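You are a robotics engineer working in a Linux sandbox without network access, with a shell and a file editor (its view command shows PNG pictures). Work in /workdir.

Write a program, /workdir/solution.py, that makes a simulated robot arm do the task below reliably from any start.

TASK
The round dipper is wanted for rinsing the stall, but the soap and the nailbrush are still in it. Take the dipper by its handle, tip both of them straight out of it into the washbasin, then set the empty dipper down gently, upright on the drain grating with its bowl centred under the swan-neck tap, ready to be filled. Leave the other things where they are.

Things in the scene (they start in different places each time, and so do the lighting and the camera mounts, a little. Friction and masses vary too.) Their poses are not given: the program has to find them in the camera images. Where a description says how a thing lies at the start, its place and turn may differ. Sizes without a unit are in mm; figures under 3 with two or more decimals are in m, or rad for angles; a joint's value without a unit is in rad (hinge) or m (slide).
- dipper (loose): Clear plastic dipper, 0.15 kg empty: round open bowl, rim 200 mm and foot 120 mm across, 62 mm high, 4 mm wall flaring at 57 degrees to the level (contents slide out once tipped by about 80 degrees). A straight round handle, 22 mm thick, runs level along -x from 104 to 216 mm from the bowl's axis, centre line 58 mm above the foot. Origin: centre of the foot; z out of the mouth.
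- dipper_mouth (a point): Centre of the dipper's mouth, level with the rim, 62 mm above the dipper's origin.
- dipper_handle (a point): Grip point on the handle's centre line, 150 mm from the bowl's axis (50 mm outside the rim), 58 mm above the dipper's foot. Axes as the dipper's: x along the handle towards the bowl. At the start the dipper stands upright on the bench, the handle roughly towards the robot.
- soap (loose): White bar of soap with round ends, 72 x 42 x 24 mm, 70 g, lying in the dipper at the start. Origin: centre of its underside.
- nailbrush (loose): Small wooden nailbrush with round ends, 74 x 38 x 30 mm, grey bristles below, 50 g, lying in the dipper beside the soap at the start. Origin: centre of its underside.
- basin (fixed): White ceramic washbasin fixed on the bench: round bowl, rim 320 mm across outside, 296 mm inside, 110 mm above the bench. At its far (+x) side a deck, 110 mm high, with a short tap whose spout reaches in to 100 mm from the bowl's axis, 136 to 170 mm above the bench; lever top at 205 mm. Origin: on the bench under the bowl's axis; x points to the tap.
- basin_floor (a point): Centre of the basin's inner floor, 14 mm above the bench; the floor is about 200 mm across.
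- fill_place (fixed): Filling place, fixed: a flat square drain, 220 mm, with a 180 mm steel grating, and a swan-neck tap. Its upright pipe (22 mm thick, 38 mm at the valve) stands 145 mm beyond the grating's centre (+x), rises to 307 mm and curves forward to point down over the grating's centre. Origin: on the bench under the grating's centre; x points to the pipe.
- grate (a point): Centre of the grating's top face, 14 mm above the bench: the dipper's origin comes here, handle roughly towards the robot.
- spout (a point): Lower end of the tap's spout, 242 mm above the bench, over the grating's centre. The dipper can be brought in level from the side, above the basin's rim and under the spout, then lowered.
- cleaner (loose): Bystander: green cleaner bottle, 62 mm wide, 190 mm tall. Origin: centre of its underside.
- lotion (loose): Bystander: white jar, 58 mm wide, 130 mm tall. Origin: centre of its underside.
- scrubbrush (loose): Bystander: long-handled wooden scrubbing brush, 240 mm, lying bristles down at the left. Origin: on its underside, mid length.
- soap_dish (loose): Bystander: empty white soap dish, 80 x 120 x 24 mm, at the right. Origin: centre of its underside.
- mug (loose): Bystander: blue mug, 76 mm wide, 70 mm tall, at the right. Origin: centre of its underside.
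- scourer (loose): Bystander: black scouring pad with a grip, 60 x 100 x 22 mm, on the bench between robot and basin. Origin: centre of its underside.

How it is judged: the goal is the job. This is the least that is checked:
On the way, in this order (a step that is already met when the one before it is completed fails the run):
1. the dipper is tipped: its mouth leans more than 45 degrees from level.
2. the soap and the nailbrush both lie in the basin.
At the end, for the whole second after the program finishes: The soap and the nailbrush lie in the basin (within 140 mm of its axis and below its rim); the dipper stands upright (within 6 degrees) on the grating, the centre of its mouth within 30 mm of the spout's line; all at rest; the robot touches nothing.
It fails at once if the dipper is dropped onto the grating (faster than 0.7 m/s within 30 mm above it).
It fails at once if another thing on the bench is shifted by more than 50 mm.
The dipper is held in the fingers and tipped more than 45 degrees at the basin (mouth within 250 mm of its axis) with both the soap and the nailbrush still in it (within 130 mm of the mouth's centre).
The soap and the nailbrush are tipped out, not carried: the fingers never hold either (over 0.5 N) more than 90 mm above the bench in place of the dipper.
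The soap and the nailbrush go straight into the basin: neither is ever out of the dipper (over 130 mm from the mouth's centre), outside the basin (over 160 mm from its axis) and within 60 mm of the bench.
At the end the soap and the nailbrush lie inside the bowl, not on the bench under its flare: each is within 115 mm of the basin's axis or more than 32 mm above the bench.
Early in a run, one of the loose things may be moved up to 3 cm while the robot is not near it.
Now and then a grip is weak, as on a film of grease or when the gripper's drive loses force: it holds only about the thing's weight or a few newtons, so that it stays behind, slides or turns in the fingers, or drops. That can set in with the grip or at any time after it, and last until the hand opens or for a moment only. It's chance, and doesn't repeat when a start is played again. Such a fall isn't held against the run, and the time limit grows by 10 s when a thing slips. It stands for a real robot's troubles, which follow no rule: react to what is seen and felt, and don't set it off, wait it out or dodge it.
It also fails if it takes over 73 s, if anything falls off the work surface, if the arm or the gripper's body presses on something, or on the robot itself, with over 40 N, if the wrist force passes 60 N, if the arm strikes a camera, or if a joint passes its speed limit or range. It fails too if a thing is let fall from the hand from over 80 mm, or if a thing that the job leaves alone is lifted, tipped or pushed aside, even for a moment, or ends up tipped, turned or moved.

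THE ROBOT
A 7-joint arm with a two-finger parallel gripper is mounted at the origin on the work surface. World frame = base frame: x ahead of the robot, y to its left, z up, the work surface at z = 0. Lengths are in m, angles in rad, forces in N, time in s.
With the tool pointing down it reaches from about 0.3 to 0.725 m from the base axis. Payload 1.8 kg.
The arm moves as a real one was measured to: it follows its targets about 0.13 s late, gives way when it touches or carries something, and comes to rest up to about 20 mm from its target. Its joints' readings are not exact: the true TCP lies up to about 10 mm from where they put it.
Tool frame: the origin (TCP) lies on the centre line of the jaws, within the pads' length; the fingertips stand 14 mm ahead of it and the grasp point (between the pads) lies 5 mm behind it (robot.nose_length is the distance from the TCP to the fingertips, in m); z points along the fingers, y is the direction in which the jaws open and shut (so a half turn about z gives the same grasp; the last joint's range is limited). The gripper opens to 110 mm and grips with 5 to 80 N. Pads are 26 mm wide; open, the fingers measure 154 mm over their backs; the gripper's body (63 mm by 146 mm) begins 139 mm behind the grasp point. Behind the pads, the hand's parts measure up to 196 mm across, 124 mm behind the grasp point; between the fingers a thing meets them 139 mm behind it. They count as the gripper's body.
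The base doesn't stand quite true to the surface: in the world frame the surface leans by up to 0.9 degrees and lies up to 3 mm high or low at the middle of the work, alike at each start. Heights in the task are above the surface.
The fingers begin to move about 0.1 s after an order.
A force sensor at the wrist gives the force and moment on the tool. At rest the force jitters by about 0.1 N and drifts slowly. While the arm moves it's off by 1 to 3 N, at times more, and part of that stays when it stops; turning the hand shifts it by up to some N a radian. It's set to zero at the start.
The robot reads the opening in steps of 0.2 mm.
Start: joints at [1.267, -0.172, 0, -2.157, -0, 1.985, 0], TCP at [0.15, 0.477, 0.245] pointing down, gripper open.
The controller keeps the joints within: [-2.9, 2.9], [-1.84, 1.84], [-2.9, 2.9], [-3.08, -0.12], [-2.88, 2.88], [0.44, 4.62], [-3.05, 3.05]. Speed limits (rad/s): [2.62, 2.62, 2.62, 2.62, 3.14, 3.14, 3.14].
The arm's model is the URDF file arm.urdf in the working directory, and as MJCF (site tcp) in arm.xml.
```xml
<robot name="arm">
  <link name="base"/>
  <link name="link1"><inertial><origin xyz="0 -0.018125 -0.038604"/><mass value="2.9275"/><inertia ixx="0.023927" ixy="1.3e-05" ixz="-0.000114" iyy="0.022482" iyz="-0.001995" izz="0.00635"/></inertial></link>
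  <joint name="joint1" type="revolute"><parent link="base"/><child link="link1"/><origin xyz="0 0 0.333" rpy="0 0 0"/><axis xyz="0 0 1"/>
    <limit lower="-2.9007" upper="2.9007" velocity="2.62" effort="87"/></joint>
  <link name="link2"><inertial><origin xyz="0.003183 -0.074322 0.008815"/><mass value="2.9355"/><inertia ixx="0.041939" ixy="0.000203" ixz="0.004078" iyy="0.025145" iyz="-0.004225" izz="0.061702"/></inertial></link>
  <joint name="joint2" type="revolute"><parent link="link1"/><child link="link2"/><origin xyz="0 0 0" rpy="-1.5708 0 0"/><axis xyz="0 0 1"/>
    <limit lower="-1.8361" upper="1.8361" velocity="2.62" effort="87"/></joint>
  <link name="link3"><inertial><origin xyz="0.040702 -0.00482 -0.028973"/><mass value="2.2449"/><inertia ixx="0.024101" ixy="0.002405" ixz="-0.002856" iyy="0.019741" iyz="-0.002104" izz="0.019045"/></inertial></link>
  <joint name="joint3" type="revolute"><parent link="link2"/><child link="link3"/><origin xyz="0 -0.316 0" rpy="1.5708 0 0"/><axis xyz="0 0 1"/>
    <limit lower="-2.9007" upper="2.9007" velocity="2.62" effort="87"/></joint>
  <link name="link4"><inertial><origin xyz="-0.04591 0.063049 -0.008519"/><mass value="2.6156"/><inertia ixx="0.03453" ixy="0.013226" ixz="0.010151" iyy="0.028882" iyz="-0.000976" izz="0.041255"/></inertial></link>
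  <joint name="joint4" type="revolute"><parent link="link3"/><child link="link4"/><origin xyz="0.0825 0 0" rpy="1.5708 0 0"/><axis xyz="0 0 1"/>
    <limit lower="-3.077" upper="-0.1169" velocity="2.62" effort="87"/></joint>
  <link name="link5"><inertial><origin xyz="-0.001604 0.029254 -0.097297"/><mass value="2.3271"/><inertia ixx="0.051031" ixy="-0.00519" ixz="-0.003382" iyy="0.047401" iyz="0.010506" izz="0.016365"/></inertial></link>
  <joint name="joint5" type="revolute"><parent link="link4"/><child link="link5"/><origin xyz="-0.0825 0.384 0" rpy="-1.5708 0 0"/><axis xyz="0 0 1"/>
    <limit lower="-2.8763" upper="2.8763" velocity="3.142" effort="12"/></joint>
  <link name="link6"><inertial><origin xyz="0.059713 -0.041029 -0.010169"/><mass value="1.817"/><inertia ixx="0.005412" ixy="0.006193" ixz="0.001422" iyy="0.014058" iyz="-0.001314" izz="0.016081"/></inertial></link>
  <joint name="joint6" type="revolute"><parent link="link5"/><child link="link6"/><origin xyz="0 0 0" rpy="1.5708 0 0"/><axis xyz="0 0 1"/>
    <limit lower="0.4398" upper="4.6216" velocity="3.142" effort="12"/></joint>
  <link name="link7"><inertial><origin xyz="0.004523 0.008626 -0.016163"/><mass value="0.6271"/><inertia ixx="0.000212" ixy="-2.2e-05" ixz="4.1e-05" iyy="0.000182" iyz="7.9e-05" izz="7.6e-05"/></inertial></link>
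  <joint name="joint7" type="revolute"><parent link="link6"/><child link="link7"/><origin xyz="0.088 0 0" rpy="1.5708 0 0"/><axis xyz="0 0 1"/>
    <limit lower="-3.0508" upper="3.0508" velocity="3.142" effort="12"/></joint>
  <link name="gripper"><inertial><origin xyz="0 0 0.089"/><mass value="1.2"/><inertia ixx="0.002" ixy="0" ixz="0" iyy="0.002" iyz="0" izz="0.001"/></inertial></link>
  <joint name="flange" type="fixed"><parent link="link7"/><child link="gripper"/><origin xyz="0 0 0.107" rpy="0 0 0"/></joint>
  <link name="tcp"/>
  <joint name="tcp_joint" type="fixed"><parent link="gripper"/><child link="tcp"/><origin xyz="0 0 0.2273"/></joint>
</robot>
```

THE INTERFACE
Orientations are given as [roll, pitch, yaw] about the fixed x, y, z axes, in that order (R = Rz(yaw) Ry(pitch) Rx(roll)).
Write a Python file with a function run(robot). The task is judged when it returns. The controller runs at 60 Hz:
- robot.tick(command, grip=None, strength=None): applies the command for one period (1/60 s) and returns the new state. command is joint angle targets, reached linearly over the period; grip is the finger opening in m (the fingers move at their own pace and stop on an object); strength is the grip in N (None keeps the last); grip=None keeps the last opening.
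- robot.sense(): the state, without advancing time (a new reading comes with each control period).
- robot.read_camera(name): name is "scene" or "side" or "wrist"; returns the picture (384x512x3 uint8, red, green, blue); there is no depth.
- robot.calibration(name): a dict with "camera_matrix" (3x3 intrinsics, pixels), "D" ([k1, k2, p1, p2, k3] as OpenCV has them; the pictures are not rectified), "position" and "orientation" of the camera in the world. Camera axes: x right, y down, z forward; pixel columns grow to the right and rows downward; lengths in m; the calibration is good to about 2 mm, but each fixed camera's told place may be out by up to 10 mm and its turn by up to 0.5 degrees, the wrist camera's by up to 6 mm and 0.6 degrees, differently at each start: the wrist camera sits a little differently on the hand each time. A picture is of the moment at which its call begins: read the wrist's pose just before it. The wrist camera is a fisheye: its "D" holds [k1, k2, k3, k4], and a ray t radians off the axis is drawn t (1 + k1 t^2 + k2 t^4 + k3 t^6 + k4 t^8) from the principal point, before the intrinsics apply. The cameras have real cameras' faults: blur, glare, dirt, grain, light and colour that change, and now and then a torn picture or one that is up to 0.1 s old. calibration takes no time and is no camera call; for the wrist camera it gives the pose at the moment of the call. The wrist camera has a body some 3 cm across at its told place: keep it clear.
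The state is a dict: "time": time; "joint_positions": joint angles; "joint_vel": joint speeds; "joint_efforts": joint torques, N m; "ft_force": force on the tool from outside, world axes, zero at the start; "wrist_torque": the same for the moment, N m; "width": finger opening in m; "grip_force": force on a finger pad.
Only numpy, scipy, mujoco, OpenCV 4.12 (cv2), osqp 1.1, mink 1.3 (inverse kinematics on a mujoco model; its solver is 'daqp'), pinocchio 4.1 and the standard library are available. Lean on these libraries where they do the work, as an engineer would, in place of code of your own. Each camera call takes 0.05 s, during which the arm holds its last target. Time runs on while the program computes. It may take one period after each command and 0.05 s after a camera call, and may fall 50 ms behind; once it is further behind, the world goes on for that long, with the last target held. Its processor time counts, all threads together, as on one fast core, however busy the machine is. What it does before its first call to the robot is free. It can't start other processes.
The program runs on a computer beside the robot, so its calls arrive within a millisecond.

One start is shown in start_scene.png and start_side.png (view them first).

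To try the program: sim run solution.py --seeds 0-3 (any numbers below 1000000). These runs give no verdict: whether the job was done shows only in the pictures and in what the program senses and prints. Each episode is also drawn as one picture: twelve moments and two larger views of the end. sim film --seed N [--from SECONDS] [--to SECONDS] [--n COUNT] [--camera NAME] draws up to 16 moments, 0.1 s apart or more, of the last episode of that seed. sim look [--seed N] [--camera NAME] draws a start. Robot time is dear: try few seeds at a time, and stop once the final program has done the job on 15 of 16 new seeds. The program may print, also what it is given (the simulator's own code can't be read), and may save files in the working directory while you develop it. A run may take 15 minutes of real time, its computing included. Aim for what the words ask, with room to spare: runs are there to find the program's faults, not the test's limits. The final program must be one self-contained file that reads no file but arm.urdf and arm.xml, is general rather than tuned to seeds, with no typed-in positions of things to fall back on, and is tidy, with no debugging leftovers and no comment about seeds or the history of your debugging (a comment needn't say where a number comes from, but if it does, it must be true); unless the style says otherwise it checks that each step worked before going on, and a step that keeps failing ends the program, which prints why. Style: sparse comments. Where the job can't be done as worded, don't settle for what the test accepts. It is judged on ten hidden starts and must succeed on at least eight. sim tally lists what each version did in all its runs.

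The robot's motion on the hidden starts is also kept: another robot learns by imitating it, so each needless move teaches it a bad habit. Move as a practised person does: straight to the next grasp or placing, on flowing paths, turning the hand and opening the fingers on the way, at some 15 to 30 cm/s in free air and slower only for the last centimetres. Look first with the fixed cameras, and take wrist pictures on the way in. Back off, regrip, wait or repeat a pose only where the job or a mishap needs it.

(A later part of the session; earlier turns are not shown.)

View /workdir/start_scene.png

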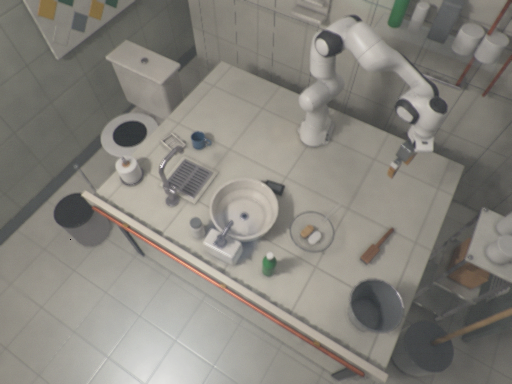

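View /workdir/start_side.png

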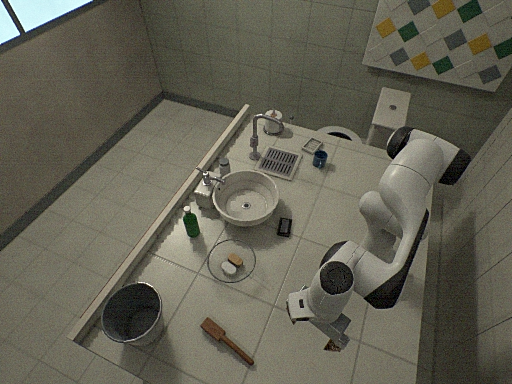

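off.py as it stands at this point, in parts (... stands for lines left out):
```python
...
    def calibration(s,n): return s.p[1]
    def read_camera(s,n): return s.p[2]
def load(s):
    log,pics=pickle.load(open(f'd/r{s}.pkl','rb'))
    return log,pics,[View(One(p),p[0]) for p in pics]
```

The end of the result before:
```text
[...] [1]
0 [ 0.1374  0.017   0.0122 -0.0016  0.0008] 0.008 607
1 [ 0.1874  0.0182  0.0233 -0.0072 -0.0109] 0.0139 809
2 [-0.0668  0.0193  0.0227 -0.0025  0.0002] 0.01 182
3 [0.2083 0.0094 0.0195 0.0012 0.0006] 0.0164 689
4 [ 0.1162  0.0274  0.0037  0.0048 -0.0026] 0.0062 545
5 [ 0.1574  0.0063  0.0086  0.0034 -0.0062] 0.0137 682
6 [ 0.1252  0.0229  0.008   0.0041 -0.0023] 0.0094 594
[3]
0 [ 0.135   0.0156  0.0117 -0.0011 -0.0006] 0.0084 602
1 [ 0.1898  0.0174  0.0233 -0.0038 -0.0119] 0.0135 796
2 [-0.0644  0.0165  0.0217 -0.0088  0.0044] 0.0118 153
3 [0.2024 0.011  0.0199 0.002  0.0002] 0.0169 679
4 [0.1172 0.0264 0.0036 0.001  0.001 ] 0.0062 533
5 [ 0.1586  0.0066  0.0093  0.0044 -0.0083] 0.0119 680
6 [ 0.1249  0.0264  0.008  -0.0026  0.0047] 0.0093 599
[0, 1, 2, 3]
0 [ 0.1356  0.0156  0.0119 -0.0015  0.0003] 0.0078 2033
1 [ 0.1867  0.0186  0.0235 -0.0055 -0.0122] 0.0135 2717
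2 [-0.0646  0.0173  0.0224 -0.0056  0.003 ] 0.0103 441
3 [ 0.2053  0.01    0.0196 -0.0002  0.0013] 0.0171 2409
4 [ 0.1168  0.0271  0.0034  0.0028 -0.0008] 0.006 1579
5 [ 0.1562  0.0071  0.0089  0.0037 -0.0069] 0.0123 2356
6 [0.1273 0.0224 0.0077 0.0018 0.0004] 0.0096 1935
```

```bash
cd /workdir; cat > ident2.py <<'E'
import pickle,numpy as np,mujoco
from scipy.signal import savgol_filter as sg
from scipy.optimize import least_squares
np.set_printoptions(precision=3,suppress=True,linewidth=200)
m=mujoco.MjModel.from_xml_path('arm.xml');d=mujoco.MjData(m)
E=[];V=[];MA=[];J=[];W=[];VC=[];AA=[]
for s in range(4):
    log,_=pickle.load(open(f'd/r{s}.pkl','rb'))
    T=np.array([x[2]['time'] for x in log]);t=np.arange(T[0],T[-1],1/60)
    c=np.array([x[0] for x in log])[np.searchsorted(T,t+1e-3)-1]
    Q=np.array([x[2]['joint_positions'] for x in log]);q=np.array([np.interp(t,T,k) for k in Q.T]).T
    w=np.interp(t,T,[x[2]['grip_force']>30 for x in log])
    v=sg(q,9,3,1,1/60,axis=0);a=sg(q,13,3,2,1/60,axis=0);vc=sg(c,9,2,1,1/60,axis=0);c=sg(c,9,2,axis=0)
    for i in range(0,len(t),2):
        if abs(v[i]).max()<.08: continue
        d.qpos[:]=q[i];mujoco.mj_forward(m,d);r=np.zeros(7);mujoco.mj_mulM(m,d,r,a[i].copy());j=np.zeros((6,7));mujoco.mj_jacSite(m,d,j[:3],j[3:],0)
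        E.append(c[i]-q[i]);V.append(v[i]);MA.append(r);J.append(j);W.append(w[i]);VC.append(vc[i]);AA.append(a[i])
E,V,MA,J,W,VC,AA=map(np.array,(E,V,MA,J,W,VC,AA))
def pred(x,cart=1):
    K=np.diag(x[:7])+cart*np.einsum('nki,k,nkj->nij',J,np.repeat(x[14:16],3),J);D=np.diag(x[7:14])+cart*np.einsum('nki,k,nkj->nij',J,np.repeat(x[16:18],3),J)
    tau=np.einsum('nij,nj->ni',D,V)+MA+x[18:25]*np.tanh(V/.02)+x[25:32]+J[:,2]*W[:,None]*2.2
    return np.linalg.solve(K,tau[...,None])[...,0]+x[32]*VC
x0=np.r_[40,30,50,25,35,25,10,4,6,5,5,3,2,1,750,15,37,2,np.ones(7)*.5,np.zeros(7),.01]
for cart in (1,0):
    f=least_squares(lambda x:np.r_[(pred(x,cart)-E).ravel(),.002*(x-x0)/(abs(x0)+1)],x0,x_scale=abs(x0)+.1);x=f.x;r=pred(x,cart)-E
    print(cart,x[:7],x[7:14],x[14:18],x[18:25],x[25:],r.std(0),np.einsum('nki,ni->nk',J,r).std(0)*1000,sep='\n')
print(np.einsum('nki,ni->nk',J,E-.13*VC).std(0)*1000)
E
python ident2.py
```

```text
1
[40.359 46.775 50.801 16.995 53.902 61.892 58.405]
[ 4.547  7.553 -1.613  4.612  4.444  6.839  5.129]
[357.997  39.359  25.895   4.416]
[1.077 1.708 1.386 0.71  2.155 1.015 1.663]
[-0.264 -0.755 -0.305 -0.05   0.22  -0.309  0.388  0.029]
[0.007 0.008 0.009 0.006 0.009 0.008 0.009]
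[3.007 2.756 3.326 6.728 8.256 7.158]
0
[422.525 153.748 989.671 404.085 187.505  67.555 120.79 ]
[31.839 21.106  3.696 61.325  9.692  7.044  7.854]
[750.  15.  37.   2.]
[ 5.673  2.094 17.889  3.504  5.361  0.124  2.78 ]
[-0.085 -1.696 -0.208 -0.312  0.328 -0.218  0.412  0.065]
[0.008 0.014 0.014 0.018 0.011 0.012 0.011]
[ 8.031  8.342 10.61  18.639 22.819 13.706]
[ 9.639  5.909  8.087 25.329 18.389 10.428]
```

```bash
cd /workdir; sed -i 's/\.002\*(x-x0)/.03*(x-x0)/; s/for cart in (1,0)/for cart in (1,)/' ident2.py; python ident2.py; python - <<'E'
from off import *
np.set_printoptions(precision=3,suppress=True,linewidth=220)
rows=[]
for s,c,y in ((0,[.541,-.223,.062],-.349),(1,[.526,-.472,.07],-.05),(2,[.519,-.4215,.07],-.34),(3,[.625,-.28,.071],.183)):
    log,pics,V=load(s);r=[]
    for i in (6,7,8):
        g=Pose.of(c,yaw=y)
        p,_=V[i].plan(g@Pose.of([0,0,-.004]),np.arange(-.07,-.24,-.0005),np.arange(.07,-.07,-.0005))
        r.append(np.clip((p-blur(p,20))*1000+128,0,255))
        h=handle_scores(V[i],g,np.radians(np.arange(-10,10.1,1)));print(s,i,h.round(2))
    rows.append(np.hstack(r))
cv2.imwrite('v.png',np.vstack([np.hstack(rows[:2]),np.hstack(rows[2:])]).astype(np.uint8))
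E
```

View /workdir/v.png

```text
1
[38.295 45.407 45.156 17.173 46.322 54.627 38.13 ]
[4.45  7.476 0.037 4.46  3.915 6.002 3.31 ]
[360.428  35.016  28.073   4.036]
[0.973 1.668 1.177 0.711 1.86  0.966 1.162]
[-0.2   -0.597 -0.23  -0.225  0.164 -0.383  0.284  0.026]
[0.007 0.008 0.009 0.007 0.009 0.008 0.009]
[3.189 2.791 3.394 6.675 8.257 6.967]
[ 9.639  5.909  8.087 25.329 18.389 10.428]
0 6 [-0.16 -0.18 -0.2  -0.51 -0.8  -0.93 -0.87 -0.45  0.81  0.98  0.94 -0.45 -0.92 -0.97 -0.97 -0.65 -0.23 -0.03 -0.17 -0.2  -0.34]
0 7 [-0.28 -0.33 -0.5  -0.7  -0.89 -0.94 -0.85 -0.39  0.76  0.99  0.95 -0.52 -0.94 -0.97 -0.95 -0.65 -0.25  0.09  0.14 -0.06 -0.28]
0 8 [-0.29 -0.34 -0.55 -0.67 -0.85 -0.95 -0.89 -0.59  0.61  0.99  0.97 -0.35 -0.92 -0.95 -0.96 -0.74 -0.43 -0.06  0.21  0.12 -0.16]
1 6 [-0.68 -0.38 -0.31 -0.67 -0.94 -0.8  -0.85 -0.99 -0.64  0.96  0.89  0.61  0.75 -0.79 -1.   -1.   -0.64 -0.36 -0.93 -0.9  -0.88]
1 7 [-0.74 -0.75 -0.63 -0.64 -0.59 -0.18  0.15 -0.32 -0.61  0.74 -0.08 -1.   -0.96  0.39 -0.66 -0.97 -0.94 -0.89 -0.75 -0.56 -0.51]
1 8 [-0.64 -0.73 -0.88 -0.74 -0.46 -0.05  0.31  0.14 -0.67  0.37  0.06 -1.   -1.   -0.12 -0.09 -0.83 -0.96 -0.86 -0.75 -0.79 -0.67]
2 6 [-0.53 -0.48 -0.16 -0.17 -0.28 -0.69 -0.81 -0.85 -0.41  0.1   0.35 -0.36 -0.81 -0.9  -0.49 -0.27 -0.   -0.5  -0.57 -0.45 -0.36]
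2 7 [-0.59 -0.41 -0.16 -0.08 -0.29 -0.68 -0.81 -0.8  -0.59  0.16  0.45 -0.54 -0.83 -0.86 -0.88 -0.77 -0.53 -0.33 -0.07 -0.01 -0.31]
2 8 [-0.66 -0.49 -0.11 -0.13 -0.26 -0.69 -0.76 -0.75 -0.62  0.14  0.52 -0.54 -0.83 -0.86 -0.88 -0.81 -0.57 -0.38 -0.03  0.1   0.03]
3 6 [-0.46 -0.41 -0.42 -0.47 -0.65 -0.94 -0.95 -0.8  -0.76 -0.71 -0.07 -0.19 -0.56 -0.8  -0.62 -0.42 -0.06  0.1  -0.01 -0.33 -0.45]
3 7 [-0.28 -0.35 -0.26 -0.24 -0.36 -0.64 -0.91 -0.88 -0.77 -0.75 -0.5  -0.34 -0.89 -0.91 -0.93 -0.76  0.03  0.33  0.12  0.02 -0.37]
3 8 [-0.54 -0.24 -0.09  0.04 -0.2  -0.4  -0.78 -0.86 -0.86 -0.77 -0.66 -0.37 -0.89 -0.92 -0.94 -0.88 -0.15  0.27  0.14  0.07 -0.22]
```

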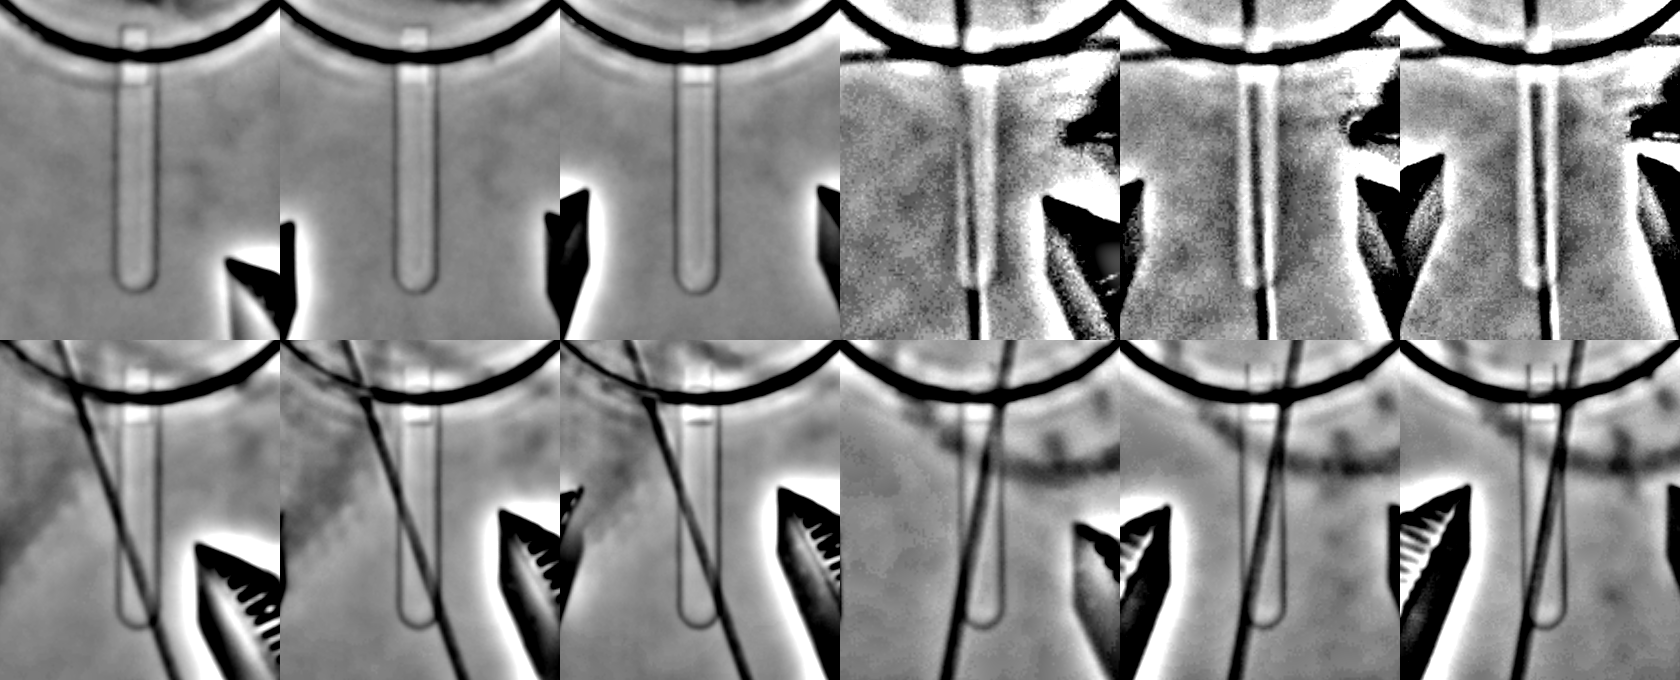

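```bash
cd /workdir; python - <<'E'
s=open('solution.py').read()
def rep(a,b,new):
    global s
    i=s.index(a);j=s.index(b,i) if b else len(s);s=s[:i]+new+s[j:]
s=s.replace('''ARM_LAG = 0.13
SPEED, RAMP = 0.28, 0.55
''','''SPEED, TURN_SPEED, RAMP = 0.28, 1.3, 0.55

# How the arm follows its targets, fitted to recorded moves: springs and dampers at the joints and at the tool.
JOINT_SPRING, JOINT_DAMPER = np.diag([38, 45, 45, 17, 46, 55, 38]), np.diag([4.5, 7.5, 4.5, 4.5, 3.9, 6.0, 3.3])
TOOL_SPRING, TOOL_DAMPER = np.diag([360] * 3 + [35] * 3), np.diag([28] * 3 + [4] * 3)
JOINT_FRICTION = np.array([1.0, 1.7, 1.2, 0.7, 1.9, 1.0, 1.2])
ARM_LAG = 0.045
''')
s=s.replace("RIM_RADIUS, RIM_Z, HANDLE_Z = 0.0995, 0.062, 0.058","RIM_RADIUS, FOOT_RADIUS, RIM_Z, HANDLE_Z = 0.0995, 0.060, 0.062, 0.058")
s=s.replace("BASIN_RADIUS, BASIN_Z = 0.154, 0.110","BASIN_RADIUS, BASIN_Z, BASIN_FLOOR = 0.154, 0.110, 0.014")
s=s.replace("CARRY_Z, POUR_Z = 0.209, 0.193","CARRY_Z, POUR_Z = 0.210, 0.193")
s=s.replace("X, Y, Z, ROLL, PITCH, YAW = range(6)\n\n\n","")
s=s.replace("RES = 0.004\n","X, Y, Z, ROLL, PITCH, YAW = range(6)\nUP = np.eye(6)[Z]\nRES = 0.004\n")
s=s.replace('''        self.rgb = robot.read_camera(name)
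''','''        self.close = name == "wrist"
        self.rgb = robot.read_camera(name)
''').replace("if len(D) == 4:","if self.close:")
s=s.replace("def ridges(image, sigma):","def ridges(image, sigma, faint=0.02):").replace("2 * xy) + 0.02)","2 * xy) + faint)")
s=s.replace('''        maps.append(correlate(fine, slots) + correlate(edges, 0.5 * frame / frame.sum()))
''','''        # A slot that should be in sight but isn't there counts against the place.
        expected = correlate(seen.astype(np.float32), abs(rows * columns) / abs(rows * columns).sum())
        maps.append(correlate(fine, slots) + correlate(edges, 0.5 * frame / frame.sum()) - 0.5 * expected)
''')
rep("def grate_near","def fit_rim",'''def crossing(view, plane, points):
    """How far from a plane's origin the lines of sight to the points cross it."""
    local = plane.inverse()
    eye, ends = local.apply(view.pose.p), local.apply(points)
    return np.linalg.norm(eye + (ends - eye) * (eye[2] / (eye[2] - ends[..., 2:])), axis=-1)


def grate_near(view, guess, yaws, dipper=None, reach=0.036, res=0.003):
    grid = np.arange(-0.125 - reach, 0.125 + reach, res)
    plan, seen = view.plan(Pose.of(guess), grid, grid)
    if dipper is not None:
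        points = guess + np.stack(np.broadcast_arrays(grid[:, None], grid, 0), -1)
        seen &= abs(crossing(view, dipper, points) - RIM_RADIUS) > 0.005
    scores = grate_maps(plan, seen, yaws, res) - (np.hypot(grid[:, None], grid) > reach)
    k, i, j = peak(scores)
    return Pose.of(guess + np.array([grid[i], grid[j], 0]), yaw=yaws[k]), scores[k, i, j]


def handle_scores(view, dipper, turns):
    """How much a bar that is paler just inside both its edges shows along each direction from the mouth."""
    across = 0.009 + (0.0017 if view.close else 0.004) * np.array([-1, 1])
    x, y = np.meshgrid(-np.arange(0.116, 0.21, 0.002), np.r_[across, -across], indexing="ij")
    cos, sin = np.cos(turns)[:, None, None], np.sin(turns)[:, None, None]
    points = np.stack(np.broadcast_arrays(x * cos - y * sin, x * sin + y * cos, HANDLE_Z - RIM_Z), -1)
    strips, seen = view.sample(dipper.apply(points.reshape(len(turns), -1, 3)))
    strips = strips.reshape(len(turns), -1, 6, 2, 2).mean(2)
    sides = np.tanh((strips[..., 0] - strips[..., 1]) / 0.015)
    return (sides.mean(1).min(1) + sides.min(2).mean(1)) / 2 * seen.mean(1)


''')
rep("    eyes, marks = [], []","    def moved",'''    profiles, seen = view.sample(points)
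    profiles = cv2.blur(profiles, (4, 1), anchor=(2, 0))
    dip = np.minimum(profiles[:, :-12], profiles[:, 12:]) - profiles[:, 6:-6]
    marks = points[np.arange(len(points)), 6 + dip.argmax(1)][seen.all(1) & (profiles.max(1) > TOO_DARK)]
    if len(marks) < 12:
        return guess, np.nan

''')
rep("    def misses","    x = np.zeros(5)",'''    def misses(x):
        return crossing(view, moved(x), marks) - RIM_RADIUS

''')
s=s.replace("def fit_rim(views,","def fit_rim(view,").replace("fit_rim([view],","fit_rim(view,")
s=s.replace('that was found there."""','that was found there (nan if too little is in sight)."""')
s=s.replace("RES = 0.004\nBENCH","TOO_DARK = np.log(8 + 4)\nRES = 0.004\nBENCH")
rep("def hidden_slots","def survey",'''def search_rim(views, centres, normals):
    """Refine many guesses of the mouth's centre and normal against all views; returns the best as a Pose."""
    rng = np.random.default_rng(0)
    angles = np.linspace(0, 2 * np.pi, 32, endpoint=False)
    fields = [np.dstack(ridges(v.grey, 2.5 if v.close else 1.0, 0.08)) for v in views]
    for spread in (0.012, 0.012, 0.008, 0.006, 0.004, 0.003, 0.002):
        a = np.cross([0, 1, 0], normals)
        a /= np.linalg.norm(a, axis=1, keepdims=True)
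        axes = np.stack([a, np.cross(normals, a), normals], 1)
        points = centres[:, None] + circle(angles, RIM_RADIUS) @ axes
        scores = 0
        for view, field in zip(views, fields):
            u, v = view.project(points)
            du, dv = np.roll(u, 1, 1) - np.roll(u, -1, 1), np.roll(v, 1, 1) - np.roll(v, -1, 1)
            metres = spread if view.close else max(spread, 0.008)
            sigma = metres * view.K[0][0] / np.linalg.norm(centres.mean(0) - view.pose.p)
            found = cv2.remap(blur(field, sigma) * np.hypot(1, sigma / (2.5 if view.close else 1)), u, v, cv2.INTER_LINEAR)
            along = (found[..., 0] * (du * du - dv * dv) - found[..., 1] * 2 * du * dv) / (du * du + dv * dv + 1e-6)
            scores = scores + np.minimum(along, 0.6).mean(1)
        order = np.argsort(-scores)
        best = Pose(centres[order[0]], axes[order[0]].T)
        keep = np.repeat(order[:200], 12)
        noise = rng.normal(0, 0.7 * spread, (2, len(keep), 3)) * (np.arange(len(keep)) % 12 > 0)[:, None]
        centres, normals = centres[keep] + noise[0], normals[keep] + noise[1] / RIM_RADIUS
        normals /= np.linalg.norm(normals, axis=1, keepdims=True)
    return best


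def hidden_slots(view, grate, dipper):
    """How many pieces of the grating's slots are hidden behind the dipper's clear floor."""
    x, y = np.meshgrid(np.arange(-4, 5) * SLOT_PITCH, [-0.059, -0.027, 0.027, 0.059])
    centres = grate.apply(np.c_[x.ravel(), y.ravel(), np.zeros(x.size)])
    along = np.linspace(-0.01, 0.01, 7)[:, None] * grate.R[:, 1]
    lines = [view.sample(centres[:, None] + along + k * SLOT_PITCH / 2 * grate.R[:, 0]) for k in (-1, 0, 1)]
    before, slot, after = (values.mean(1) for values, _ in lines)
    seen = np.all([s.all(1) for _, s in lines], 0) & (before > TOO_DARK + 0.3) & (slot < np.log(240))
    behind = crossing(view, dipper @ Pose.of([0, 0, 0.025 - RIM_Z]), centres) < FOOT_RADIUS
    return int(np.sum(seen & behind & (np.minimum(before, after) - slot < 0.03)))


''')
s=s.replace("plans(GRATE_Z)], GRATE_Z, 0.45)","plans(GRATE_Z)], GRATE_Z, 0.1)")
rep("def dipper_near","# ------",'''def dipper_near(view, guess):
    """The pose of an upright dipper in a wrist picture, or None."""
    centre, _ = ring_near(view, guess.p, RIM_RADIUS, True, 0.055)
    dipper, share = fit_rim(view, Pose(centre, guess.R), [0.01, 0.01, 0.008, 0, 0])
    if not share > 0.55:
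        return None
    turns = np.radians(np.arange(-45, 45.1, 0.5))
    handle = handle_scores(view, dipper, turns) - 0.4 * abs(turns)
    return dipper @ Pose.of([0, 0, 0], yaw=turns[handle.argmax()] if handle.max() > 0.25 else 0)


def lowest(dipper):
    outline = circle(np.linspace(0, 2 * np.pi, 24))
    return dipper.apply(np.r_[RIM_RADIUS * outline, FOOT_RADIUS * outline - [0, 0, RIM_Z]])[:, Z].min()


''')
rep("def duration","class Arm",'''def duration(step):
    distance, angle = np.linalg.norm(step[:3]), np.linalg.norm(step[3:])
    return max(min(RAMP, 0.4 + 1.5 * distance) + distance / SPEED, 0.4 + angle / TURN_SPEED)


''')
s=s.replace('''        self.trim, self.free = np.zeros(7), True
        self.opening = None
''','''        self.speeds, self.accelerations, self.solved = np.zeros(7), np.zeros(7), 0.0
        self.trim, self.free = np.zeros(7), True
        self.opening, self.force = None, GRIP_FORCE
''')
s=s.replace("span = max(duration(np.linalg.norm((to - here)[:2])), RAMP + abs(to[YAW] - here[YAW]) / 1.3)","span = duration((to - here) * [1, 1, 0, 0, 0, 1])")
rep("    def step(self","        self.sent.append",'''    def lead(self):
        """How far the joint targets must run ahead for the arm to keep to the path."""
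        self.fk.qpos[:] = self.ik.q
        mujoco.mj_forward(MODEL, self.fk)
        J, inertia = np.zeros((6, 7)), np.zeros(7)
        mujoco.mj_jacSite(MODEL, self.fk, J[:3], J[3:], MODEL.site("tcp").id)
        mujoco.mj_mulM(MODEL, self.fk, inertia, self.accelerations)
        torque = (JOINT_DAMPER + J.T @ TOOL_DAMPER @ J) @ self.speeds + inertia
        torque += 0.8 * JOINT_FRICTION * np.tanh(self.speeds / 0.04)
        return np.linalg.solve(JOINT_SPRING + J.T @ TOOL_SPRING @ J, torque)

    def step(self, periods=1):
        self.clock += periods * DT
        dt, self.solved = self.clock - self.solved, self.clock
        target = self.target()
        R = Pose.of(target[:3], *target[3:]).R @ TOOL
        self.reach.set_target(mink.SE3.from_rotation_and_translation(
            mink.SO3.from_matrix(R), target[:3] + GRIP_DEPTH * R[:, 2]))
        speeds = mink.solve_ik(self.ik, [self.reach, self.posture], dt, "daqp", 1e-5, limits=self.limits)
        self.ik.integrate_inplace(speeds, dt)
        change = np.clip((speeds - self.speeds) / (dt + 0.015), -6, 6)
        self.speeds += change * dt
        self.accelerations += (change - self.accelerations) * dt / (dt + 0.03)
        command = np.clip(self.ik.q + self.lead() + self.trim, *(MODEL.jnt_range + [0.03, -0.03]).T)
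        self.state = self.robot.tick(command, self.opening, self.force)
''')
s=s.replace("self.trim + 2.5 * DT","self.trim + 2.0 * DT")
rep("class Job",None,'''class Job:
    def __init__(self, robot):
        self.robot = robot
        self.basin, self.grate, self.dipper = self.first_look()
        self.side = np.sign(self.basin[Y] - self.grate.p[Y])
        self.arm = Arm(robot)
        self.held = None  # the dipper's pose in the hand frame
        self.emptied, self.pours, self.looked = False, 0, 0.0

    def fixed_views(self):
        return [View(self.robot, name, steady=True) for name in ("scene", "side")]

    def first_look(self):
        for tries_left in (2, 1, 0):
            try:
                return survey(self.fixed_views())
            except Failure:
                if not tries_left:
                    raise

    def say(self, text):
        print(f"{self.arm.state['time']:5.1f} s  {text}")

    def from_basin(self, point):
        return np.linalg.norm((point - self.basin)[:2])

    def from_grate(self, point):
        return np.linalg.norm((point - self.grate.p)[:2])

    # -- taking hold

    def grip_pose(self):
        """The hand's pose on the handle, clear of the basin's rim if the handle lies across it."""
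        def point(reach):
            return self.dipper.apply([-reach, 0, HANDLE_Z - RIM_Z])

        reaches = sorted(np.arange(0.125, 0.201, 0.005), key=lambda r: abs(r - GRIP_REACH))
        clear = [r for r in reaches if abs(self.from_basin(point(r)) - BASIN_RADIUS) > 0.028]
        _, _, _, roll, pitch, yaw = self.dipper.vector()
        return np.r_[point((clear or reaches)[0]), np.clip(0.5 * roll, -0.4, 0.4), np.clip(pitch, -0.1, 0.6), yaw]

    def approach(self):
        arm = self.arm
        arm.opening = OPENING
        grip = self.grip_pose()
        span = arm.sweep(grip)
        arm.stroke(grip, span, axes=[ROLL, PITCH])
        arm.stroke(grip, 1.6, max(span - 0.55, 0), [Z])
        arm.run(span - 0.3)
        seen = []
        for _ in range(5):
            found = dipper_near(arm.look(), self.dipper)
            if found is not None:
                seen.append(found.vector())
                best = np.median(seen, 0)
                self.dipper = Pose.of([*best[:2], np.clip(best[Z], RIM_Z - 0.012, RIM_Z + 0.012)], yaw=best[YAW])
                arm.stroke(self.grip_pose(), 0.55)
                print("seen", found.vector().round(4))  #DBG
            if len(seen) == 3:
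                break
            arm.run(0.1)
        if not seen:
            arm.halt()
            raise Slip("the dipper is not where it was seen")
        arm.run()

    def reach_again(self):
        """Go to the handle after a mishap, without backing off if it is still between the fingers."""
        arm, grip = self.arm, self.grip_pose()
        off = arm.hand().inverse().apply(grip[:3])
        if abs(off[Y]) > 0.018 or abs(off[X]) > 0.06 or abs(grip[YAW] - arm.goal()[YAW]) > 0.4:
            above = grip + 0.06 * UP
            above[Z] = max(above[Z], arm.goal()[Z])
            if above[Z] > arm.goal()[Z] + 0.005:
                arm.stroke(above, 0.6, axes=[Z])
                arm.run(0.45)
            arm.stroke(above, duration(above - arm.goal()))
            arm.run(arm.left() - 0.2)
        arm.stroke(grip, duration(grip - arm.goal()) + 0.2)
        loads = arm.load()
        while arm.left() > 0 and arm.load()[0] - loads[0] < 10:
            arm.step()
        arm.halt()

    def close(self):
        arm = self.arm
        arm.opening, arm.force = 0.0, GRIP_FORCE
        arm.run(0.15)
        arm.free = False
        for _ in range(35):
            arm.step()
            if arm.state["grip_force"] > 0.8 * GRIP_FORCE:
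                break
        arm.run(0.05)
        if not 0.012 < arm.state["width"] < 0.026:
            raise Slip(f"the fingers closed to {1000 * arm.state['width']:.0f} mm, not on the handle")
        if arm.state["grip_force"] < 0.5 * GRIP_FORCE:
            raise Slip("the fingers have no force")
        view, hand = arm.look(), arm.hand()
        # The pads line the handle up with the jaws.
        before = (hand.inverse() @ self.dipper).vector()
        expected = hand @ Pose.of([before[X], 0, before[Z]], before[ROLL], before[PITCH])
        dipper, share = fit_rim(view, expected, [0.01, 0.01, 0.008, 0, 0], width=0.02)
        self.held = hand.inverse() @ (dipper if share > 0.5 else expected)
        print("held", self.held.vector().round(4), share)  #DBG
        self.looked, arm.free = arm.clock, True

    # -- carrying

    def check_hold(self):
        """Look whether the rim is still where it was in the hand."""
        for _ in range(2):
            view, hand = self.arm.look(), self.arm.hand()
            self.looked = self.arm.clock
            dipper, share = fit_rim(view, hand @ self.held, [0.003, 0.002, 0.002, 0.02, 0.1],
                                    pivot=self.held.inverse().p, width=0.014)
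            change = ((hand @ self.held).inverse() @ dipper).vector()
            if not share > 0.65 or abs(change[PITCH]) > 0.08: print("hold %.2f %.2f" % (self.arm.state["time"], share), (change * [1000, 1000, 1000, 57, 57, 57]).round(1))  #DBG
            if np.isnan(share) or (share > 0.42 and abs(change[PITCH]) < 0.11):
                return view, dipper
        raise Slip("the dipper has turned in the fingers")

    def carry(self, seconds):
        arm, end = self.arm, self.arm.clock + seconds
        while arm.clock < end - DT / 2:
            self.carry_step(end - arm.clock > 0.1)

    def carry_step(self, may_look):
        arm = self.arm
        arm.step()
        if arm.state["width"] < 0.010:
            raise Slip("the dipper has left the fingers")
        if arm.state["grip_force"] < 0.2 * GRIP_FORCE:
            raise Slip("the fingers have lost their force")
        if may_look and arm.clock - self.looked > 0.33:
            self.check_hold()

    def hand_for(self, xyz, roll=0.0, pitch=0.0, yaw=0.0):
        return (Pose.of(xyz, roll, pitch, yaw) @ self.held.inverse()).vector()

    def lift_and_sweep(self, to):
        arm = self.arm
        step = (to - arm.goal()) * [0, 0, 1, 1, 1, 0]
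        span = duration(step) + 0.1
        arm.stroke(to, span, axes=[Z, ROLL, PITCH])
        distance = np.linalg.norm((to - arm.goal())[:2])
        arm.sweep(to, after=max(span - 0.6, 0) if np.linalg.norm(step) > 0.03 else 0, bow=min(0.015, distance / 15))

    def over_basin(self, z, roll=0.0, pitch=0.0):
        # A dipper that droops in the fingers is levelled only as far as the elbow can fold.
        droop = max(self.held.vector()[PITCH] - 0.1 - pitch, 0)
        # Short of the basin's tap, and past the middle because the things leave the rim moving sideways.
        mouth = [self.basin[X] - 0.036, self.basin[Y] - 0.035 * self.side, z + FOOT_RADIUS * droop]
        return self.hand_for(mouth, roll, pitch + droop, -0.15 * self.side)

    def pour(self):
        arm = self.arm
        self.lift_and_sweep(self.over_basin(CARRY_Z))
        self.carry(arm.left() - 0.5)
        view, _ = self.check_hold()
        centre, score = ring_near(view, self.basin, BASIN_RADIUS, False, 0.03)  #DBG
        print("basin", (centre - self.basin).round(4), score)  #DBG
        tipped = self.over_basin(POUR_Z, -self.side * POUR_ROLL, POUR_PITCH)
        arm.stroke(tipped, 2.3, axes=[X, Y, ROLL, PITCH, YAW])
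        arm.stroke(tipped, 2.0, 0.3, [Z])
        self.carry(arm.left() + 0.2)
        _, dipper = self.check_hold()
        if dipper.tilt < POUR_ROLL - 0.25:
            raise Slip("the dipper did not tip far enough")
        self.emptied, self.pours = True, self.pours + 1
        arm.stroke(self.over_basin(CARRY_Z), 1.8)
        self.carry(1.3)

    def over_grate(self, z, short=0.0):
        x, y, _ = self.grate.p
        return self.hand_for([x - short, y, z], yaw=0.6 * np.arctan2(y, x))

    def bring_to_tap(self):
        """Carry the dipper under the spout, find the grating through it, and see whether it is empty."""
        arm = self.arm
        near = self.from_grate((arm.hand() @ self.held).p) < 0.07
        height = np.clip(arm.hand().p[Z], GRATE_Z + RIM_Z + 0.04, CARRY_Z) if near else CARRY_Z
        self.lift_and_sweep(self.over_grate(height, short=0.008))
        self.carry(arm.left() - 0.35)
        seen, hidden = [], []
        for _ in range(3):
            view, dipper = self.check_hold()
            grate, score = grate_near(view, self.grate.p, self.grate.yaw + np.radians([-2, 0, 2]), dipper)
            print("grate", (grate.p - self.grate.p).round(4), score, hidden_slots(view, grate, dipper))  #DBG
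            hidden.append(hidden_slots(view, grate, dipper))
            if score > 0.25:
                seen.append(grate.p)
            self.carry(0.04)
        if seen and not near:
            self.grate = Pose(np.median(seen, 0), self.grate.R)
        if min(hidden) >= 4:
            self.emptied = self.pours >= 2
            self.say("something seems to be left in the dipper")

    def set_down(self):
        arm = self.arm
        rest = self.over_grate(GRATE_Z + RIM_Z)
        arm.stroke(rest, 0.55, axes=[X, Y, ROLL, PITCH, YAW])
        drop = arm.goal()[Z] - rest[Z]
        arm.stroke(rest + 0.035 * UP, 0.45 + 4.5 * drop, axes=[Z])
        arm.stroke(rest - 0.025 * UP, 2.0, 2.5 * drop, [Z])
        loads = []
        while True:
            height = arm.hand().p[Z] - rest[Z]
            self.carry_step(height > 0.025)
            loads.append(arm.load())
            force, moment = np.mean(loads[-3:], 0) - np.median(loads[:45], 0)
            if height < 0.02 and (moment < -0.22 or force > 4):
                break
            if force > 9:
                raise Slip("the dipper has met something above the grating")
            if arm.left() == 0:
                raise Slip("the grating was not felt")
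        print("touch", height, force, moment, arm.left())  #DBG
        arm.halt()
        arm.free = False
        arm.run(0.08)
        self.let_go(arm.hand() @ self.held)
        arm.stroke(arm.goal() + [-0.01, 0, 0.08, 0, 0, 0], 0.85)
        arm.run()
        guess = Pose.of(self.dipper.p, yaw=self.dipper.yaw)
        dipper, share = fit_rim(arm.look(), guess, [0.01, 0.01, 0.008, 0, 0], width=0.016)
        print("final", (dipper.p - self.grate.p).round(4), share)  #DBG
        self.dipper = dipper if share > 0.42 or np.isnan(share) else self.find_dipper()

    def let_go(self, where):
        arm = self.arm
        self.dipper, self.held = where, None
        arm.opening, arm.force = OPENING - 0.01, GRIP_FORCE
        arm.run(0.3)
        arm.free = True

    def in_place(self):
        return (self.emptied and self.held is None and self.from_grate(self.dipper.p) < 0.016
                and self.dipper.tilt < 0.09 and abs(self.dipper.p[Z] - GRATE_Z - RIM_Z) < 0.022)

    # -- mishaps

    def find_in_hand(self):
        """The pose of a dipper that has pivoted, rolled or slid between the pads, or None."""
        view, hand = self.arm.look(), self.arm.hand()
        rng = np.random.default_rng(0)
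        roll, pitch, reach = rng.uniform([-2.0, -0.2, 0.13], [2.0, 1.5, 0.21], (8000, 3)).T
        R = hand.R @ Rotation.from_euler("xy", np.c_[roll, pitch]).as_matrix()
        rim = search_rim([view], hand.p + reach[:, None] * R[..., 0], R[..., 2])
        local = (hand.inverse() @ rim)
        pitch = np.arctan2(-local.p[Z], local.p[X])
        normal = Pose.of([0, 0, 0], pitch=-pitch).apply(local.R[:, 2])
        guess = Pose.of(local.p, np.arctan(-normal[Y] / normal[Z]), pitch + 0.04)
        dipper, share = fit_rim(view, hand @ guess, [0.005, 0.003, 0.002, 0.1, 0.1], pivot=guess.inverse().p)
        print("in hand", (hand.inverse() @ dipper).vector().round(3), share)  #DBG
        return dipper if share > 0.55 and abs(local.p[Y]) < 0.04 else None

    def put_down(self, dipper):
        """Lower a dipper that hangs askew into the basin or onto the nearest flat place, and let go."""
        arm, hand = self.arm, self.arm.hand()
        ahead = circle(hand.yaw)
        reach = np.clip(np.linalg.norm(dipper.p - hand.p), 0.13, 0.2)
        mouth = dipper.p + 0.02 * np.sin(max(dipper.vector()[PITCH], 0)) * ahead
        if self.from_basin(mouth) < BASIN_RADIUS:
            rest = Pose.of([*(self.basin - 0.03 * ahead)[:2], BASIN_FLOOR + RIM_Z + 0.022], pitch=0.3, yaw=hand.yaw)
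        elif self.from_grate(mouth) < 0.15:
            rest = Pose.of(self.grate.p + [0, 0, RIM_Z], yaw=hand.yaw)
        else:
            clearance = BASIN_RADIUS + RIM_RADIUS + 0.02
            aside = np.sqrt(max(clearance ** 2 - (mouth[X] - self.basin[X]) ** 2, 0))
            y = mouth[Y] - self.basin[Y]
            rest = Pose.of([mouth[X], self.basin[Y] + np.sign(y) * max(abs(y), aside), RIM_Z + 0.004], yaw=hand.yaw)
        to = (rest @ Pose.of([-reach, 0, HANDLE_Z - RIM_Z])).vector()
        span = 1.3 * duration(to - arm.goal())
        arm.stroke(to, 0.8 * span, axes=[X, Y, ROLL, PITCH, YAW])
        arm.stroke(to, span + 0.2, axes=[Z])
        arm.free = False
        before = arm.state["ft_force"]
        while arm.left() > 0 and arm.state["width"] > 0.010:
            arm.step()
            push = np.linalg.norm(arm.state["ft_force"] - before)
            if push > 6 or arm.left() < 0.4:
                arm.force = 5  # lets the dipper settle between the pads
            if push > 20:
                break
        arm.halt()
        self.let_go(rest)

    def find_dipper(self):
        """The pose of the loose dipper near where it was last known, however it lies."""
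        arm, last = self.arm, self.dipper
        for attempt in range(3):
            view, hand = arm.look(), arm.hand()
            if last.tilt < 0.1 and self.from_basin(last.p) > BASIN_RADIUS:
                level = Pose.of([*last.p[:2], RIM_Z + (GRATE_Z if self.from_grate(last.p) < 0.1 else 0)], yaw=last.yaw)
                found = dipper_near(view, level)
                if found is not None and fit_rim(view, found, [0.002] * 3 + [0, 0])[1] > 0.7:
                    return found
            views = self.fixed_views() + [view]
            rng = np.random.default_rng(attempt)
            centres = np.c_[last.p[:2] + rng.normal(0, 0.06, (20000, 2)), rng.uniform(0.0, 0.16, 20000)]
            normals = rng.normal([0, 0, 1], [0.4, 0.4, 0], (20000, 3))
            rim = search_rim(views, centres, normals / np.linalg.norm(normals, axis=1, keepdims=True))
            dipper, share = fit_rim(view, rim, [0.005, 0.005, 0.005, 0.04, 0.04])
            turns = np.radians(np.arange(-180, 180, 0.5))
            handle = sum(handle_scores(v, dipper, turns) * (2 if v.close else 1) for v in views)
            handle += 0.6 * (circle(turns) @ dipper.R.T) @ circle(last.yaw)
            dipper = dipper @ Pose.of([0, 0, 0], yaw=turns[handle.argmax()])
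            print("search", rim.vector().round(3), dipper.vector().round(3), share, handle.max(), lowest(dipper))  #DBG
            if share > 0.6 and handle.max() > 1.1:
                if lowest(dipper) < -0.02:
                    raise Failure("the dipper lies upside down")
                return dipper
            # Look again from higher up, over the best guess.
            above = np.r_[dipper.p[:2] - 0.13 * circle(hand.yaw)[:2], 0.22 + 0.02 * attempt, 0, 0, hand.yaw]
            above[X] = np.clip(above[X], 0.3, max(hand.p[X], self.grate.p[X] - 0.13))
            self.lift_and_sweep(above)
            arm.run()
        raise Failure("the dipper can't be found again")

    def recover(self):
        arm = self.arm
        arm.halt()
        if self.held is None:
            self.let_go(self.dipper)
        else:
            arm.run(0.2)
            dipper = self.find_in_hand() if arm.state["width"] > 0.010 else None
            if dipper is not None:
                held = arm.hand().inverse() @ dipper
                firm = arm.state["grip_force"] > 0.8 * GRIP_FORCE and lowest(dipper) > GRATE_Z + 0.02
                if firm and held.tilt < 0.36:
                    self.held, self.looked = held, arm.clock
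                    return
            if arm.state["width"] > 0.010:
                self.put_down(arm.hand() @ self.held if dipper is None else dipper)
            else:
                self.let_go(Pose.of((arm.hand() @ self.held).p, yaw=arm.hand().yaw))
        self.dipper = self.find_dipper()
        print("found", self.dipper.vector().round(3))  #DBG

    def do(self):
        print(self.basin.round(3), self.grate.vector().round(3), self.dipper.vector().round(3))  #DBG
        reach = self.approach
        for _ in range(7):
            try:
                if self.held is None:
                    reach()
                    self.close()
                if not self.emptied:
                    self.pour()
                self.bring_to_tap()
                if self.emptied:
                    self.set_down()
            except Slip as slip:
                self.say(slip)
                self.recover()
            reach = self.reach_again
            if self.in_place():
                if self.arm.hand().p[Z] < self.dipper.p[Z] + 0.05:
                    self.arm.stroke(self.arm.goal() + 0.08 * UP, 0.85)
                    self.arm.run()
                self.say(f"done: the dipper stands {1000 * self.from_grate(self.dipper.p):.0f} mm from the grating's centre")
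                return
        raise Failure("too many tries went wrong")


def run(robot):
    try:
        Job(robot).do()
    except Failure as failure:
        print(f"Stopped: {failure}.")
''')
s=s.replace("np.arange(0.116, 0.21, 0.002)","np.arange(0.116, 0.211, 0.002)")
open('solution.py','w').write(s)
E
python tsurvey.py; python - <<'E'
from off import *
np.set_printoptions(precision=2,suppress=True,linewidth=220)
for s,c,y,g,gy,idx in ((0,[.541,-.223,.062],-.349,[.517,.486,.014],.05,(31,32,33)),(1,[.526,-.472,.07],-.05,[.547,.361,.014],0,(-5,-4,-3)),(2,[.519,-.4215,.07],-.34,0,0,()),(3,[.625,-.28,.071],.183,[.551,.438,.014],-.05,(-5,-4,-3))):
    log,pics,V=load(s)
    for i in (6,7,8):
        t=np.radians(np.arange(-30,30.1,.5));h=handle_scores(V[i],Pose.of(c,yaw=y),t);k=h.argmax();m=h.max();h[k-4:k+5]=-1;print(s,i,np.degrees(t[k]).round(1),m.round(2),h.max().round(2))
    for i in idx:
        v=V[i];hand=v.pose@Pose.of([.075,-.001,-.206+.008],*np.radians([-12.98,0,90])).inverse();hand=Pose(hand.p,hand.R@TOOL.T)
        d,sh=fit_rim(v,hand@Pose.of([.15,0,.004]),[.01,.01,.01,0,0],width=.02)
        G,sc=grate_near(v,np.array(g),gy+np.radians([-2,0,2]),d);print('  g',(G.p-g)*1000,sc,sh,hidden_slots(v,G,d))
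E
```

```text
0 [0.547 0.111] [0.516 0.487] 3 [ 0.528 -0.214] -20 t0.29
1 [0.571 0.061] [0.546 0.359] 0 [ 0.524 -0.468] -3 t0.27
2 [ 0.539 -0.107] [0.509 0.252] -6 [ 0.526 -0.4  ] -20 t0.26
3 [0.541 0.097] [0.552 0.439] -3 [ 0.624 -0.284] 10 t0.27
4 [0.547 0.055] [0.525 0.399] -3 [ 0.544 -0.288] -14 t0.27
5 [ 0.577 -0.011] [ 0.485 -0.384] -6 [0.512 0.442] 6 t0.26
6 [0.625 0.007] [ 0.612 -0.332] -3 [0.532 0.278] 21 t0.26
7 [0.577 0.005] [0.563 0.329] 3 [ 0.592 -0.288] 0 t0.26
8 [ 0.563 -0.067] [ 0.551 -0.446] -3 [0.576 0.234] -27 t0.27
9 [ 0.539 -0.021] [ 0.489 -0.338] 6 [0.456 0.292] -4 t0.26
10 [0.557 0.077] [0.502 0.458] 3 [ 0.582 -0.28 ] 2 t0.26
11 [ 0.523 -0.119] [ 0.471 -0.452] -3 [0.596 0.232] -20 t0.27
12 [0.537 0.003] [0.549 0.34 ] -3 [ 0.646 -0.254] -27 t0.26
13 [0.575 0.091] [0.559 0.436] -6 [ 0.532 -0.224] 2 t0.26
14 [ 0.577 -0.105] [ 0.524 -0.445] 3 [0.536 0.446] 0 t0.26
15 [0.575 0.003] [ 0.521 -0.374] -3 [0.534 0.312] 7 t0.26
16 [0.651 0.065] [0.587 0.431] 3 [ 0.536 -0.37 ] 0 t0.26
17 [ 0.627 -0.069] [ 0.543 -0.409] 3 [0.526 0.214] -15 t0.26
18 [ 0.575 -0.037] [ 0.566 -0.391] 0 [0.61  0.272] 15 t0.26
19 [ 0.575 -0.087] [ 0.52  -0.448] 0 [0.624 0.248] -39 t0.26
20 [ 0.529 -0.123] [ 0.488 -0.489] 6 [0.56  0.348] -21 t0.27
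21 [ 0.569 -0.017] [ 0.516 -0.349] -3 [0.536 0.34 ] 27 t0.28
22 [ 0.555 -0.081] [ 0.51  -0.394] 3 [0.59  0.348] 51 t0.27
23 [0.587 0.079] [0.563 0.414] -3 [ 0.568 -0.21 ] -4 t0.28
0 6 -0.5 0.97 0.07
0 7 -0.5 0.95 0.18
0 8 -0.5 0.99 0.22
  g [10.  1.  0.] 0.5428311 0.6774193548387096 0
  g [10.  1.  0.] 0.5522245 0.7419354838709677 0
  g [-8. -2.  0.] 0.5268466 0.5806451612903226 0
1 6 -1.0 0.61 0.31
1 7 -1.0 1.0 0.4
1 8 -0.5 1.0 0.26
  g [-2. 10.  0.] 0.22475709 0.7419354838709677 0
  g [-2. 10.  0.] 0.39097103 0.8888888888888888 0
  g [-2. 10.  0.] 0.36852053 0.8846153846153846 0
2 6 -0.5 0.48 0.03
2 7 -0.5 0.29 0.24
2 8 -0.5 0.34 0.23
3 6 7.0 0.18 0.18
3 7 -22.0 0.29 0.28
3 8 0.5 0.36 0.21
  g [-2. 16.  0.] 0.3182239 0.7419354838709677 0
  g [-2. 13.  0.] 0.5423223 0.7096774193548387 0
  g [16. 10.  0.] 0.5530649 0.6129032258064516 0
```

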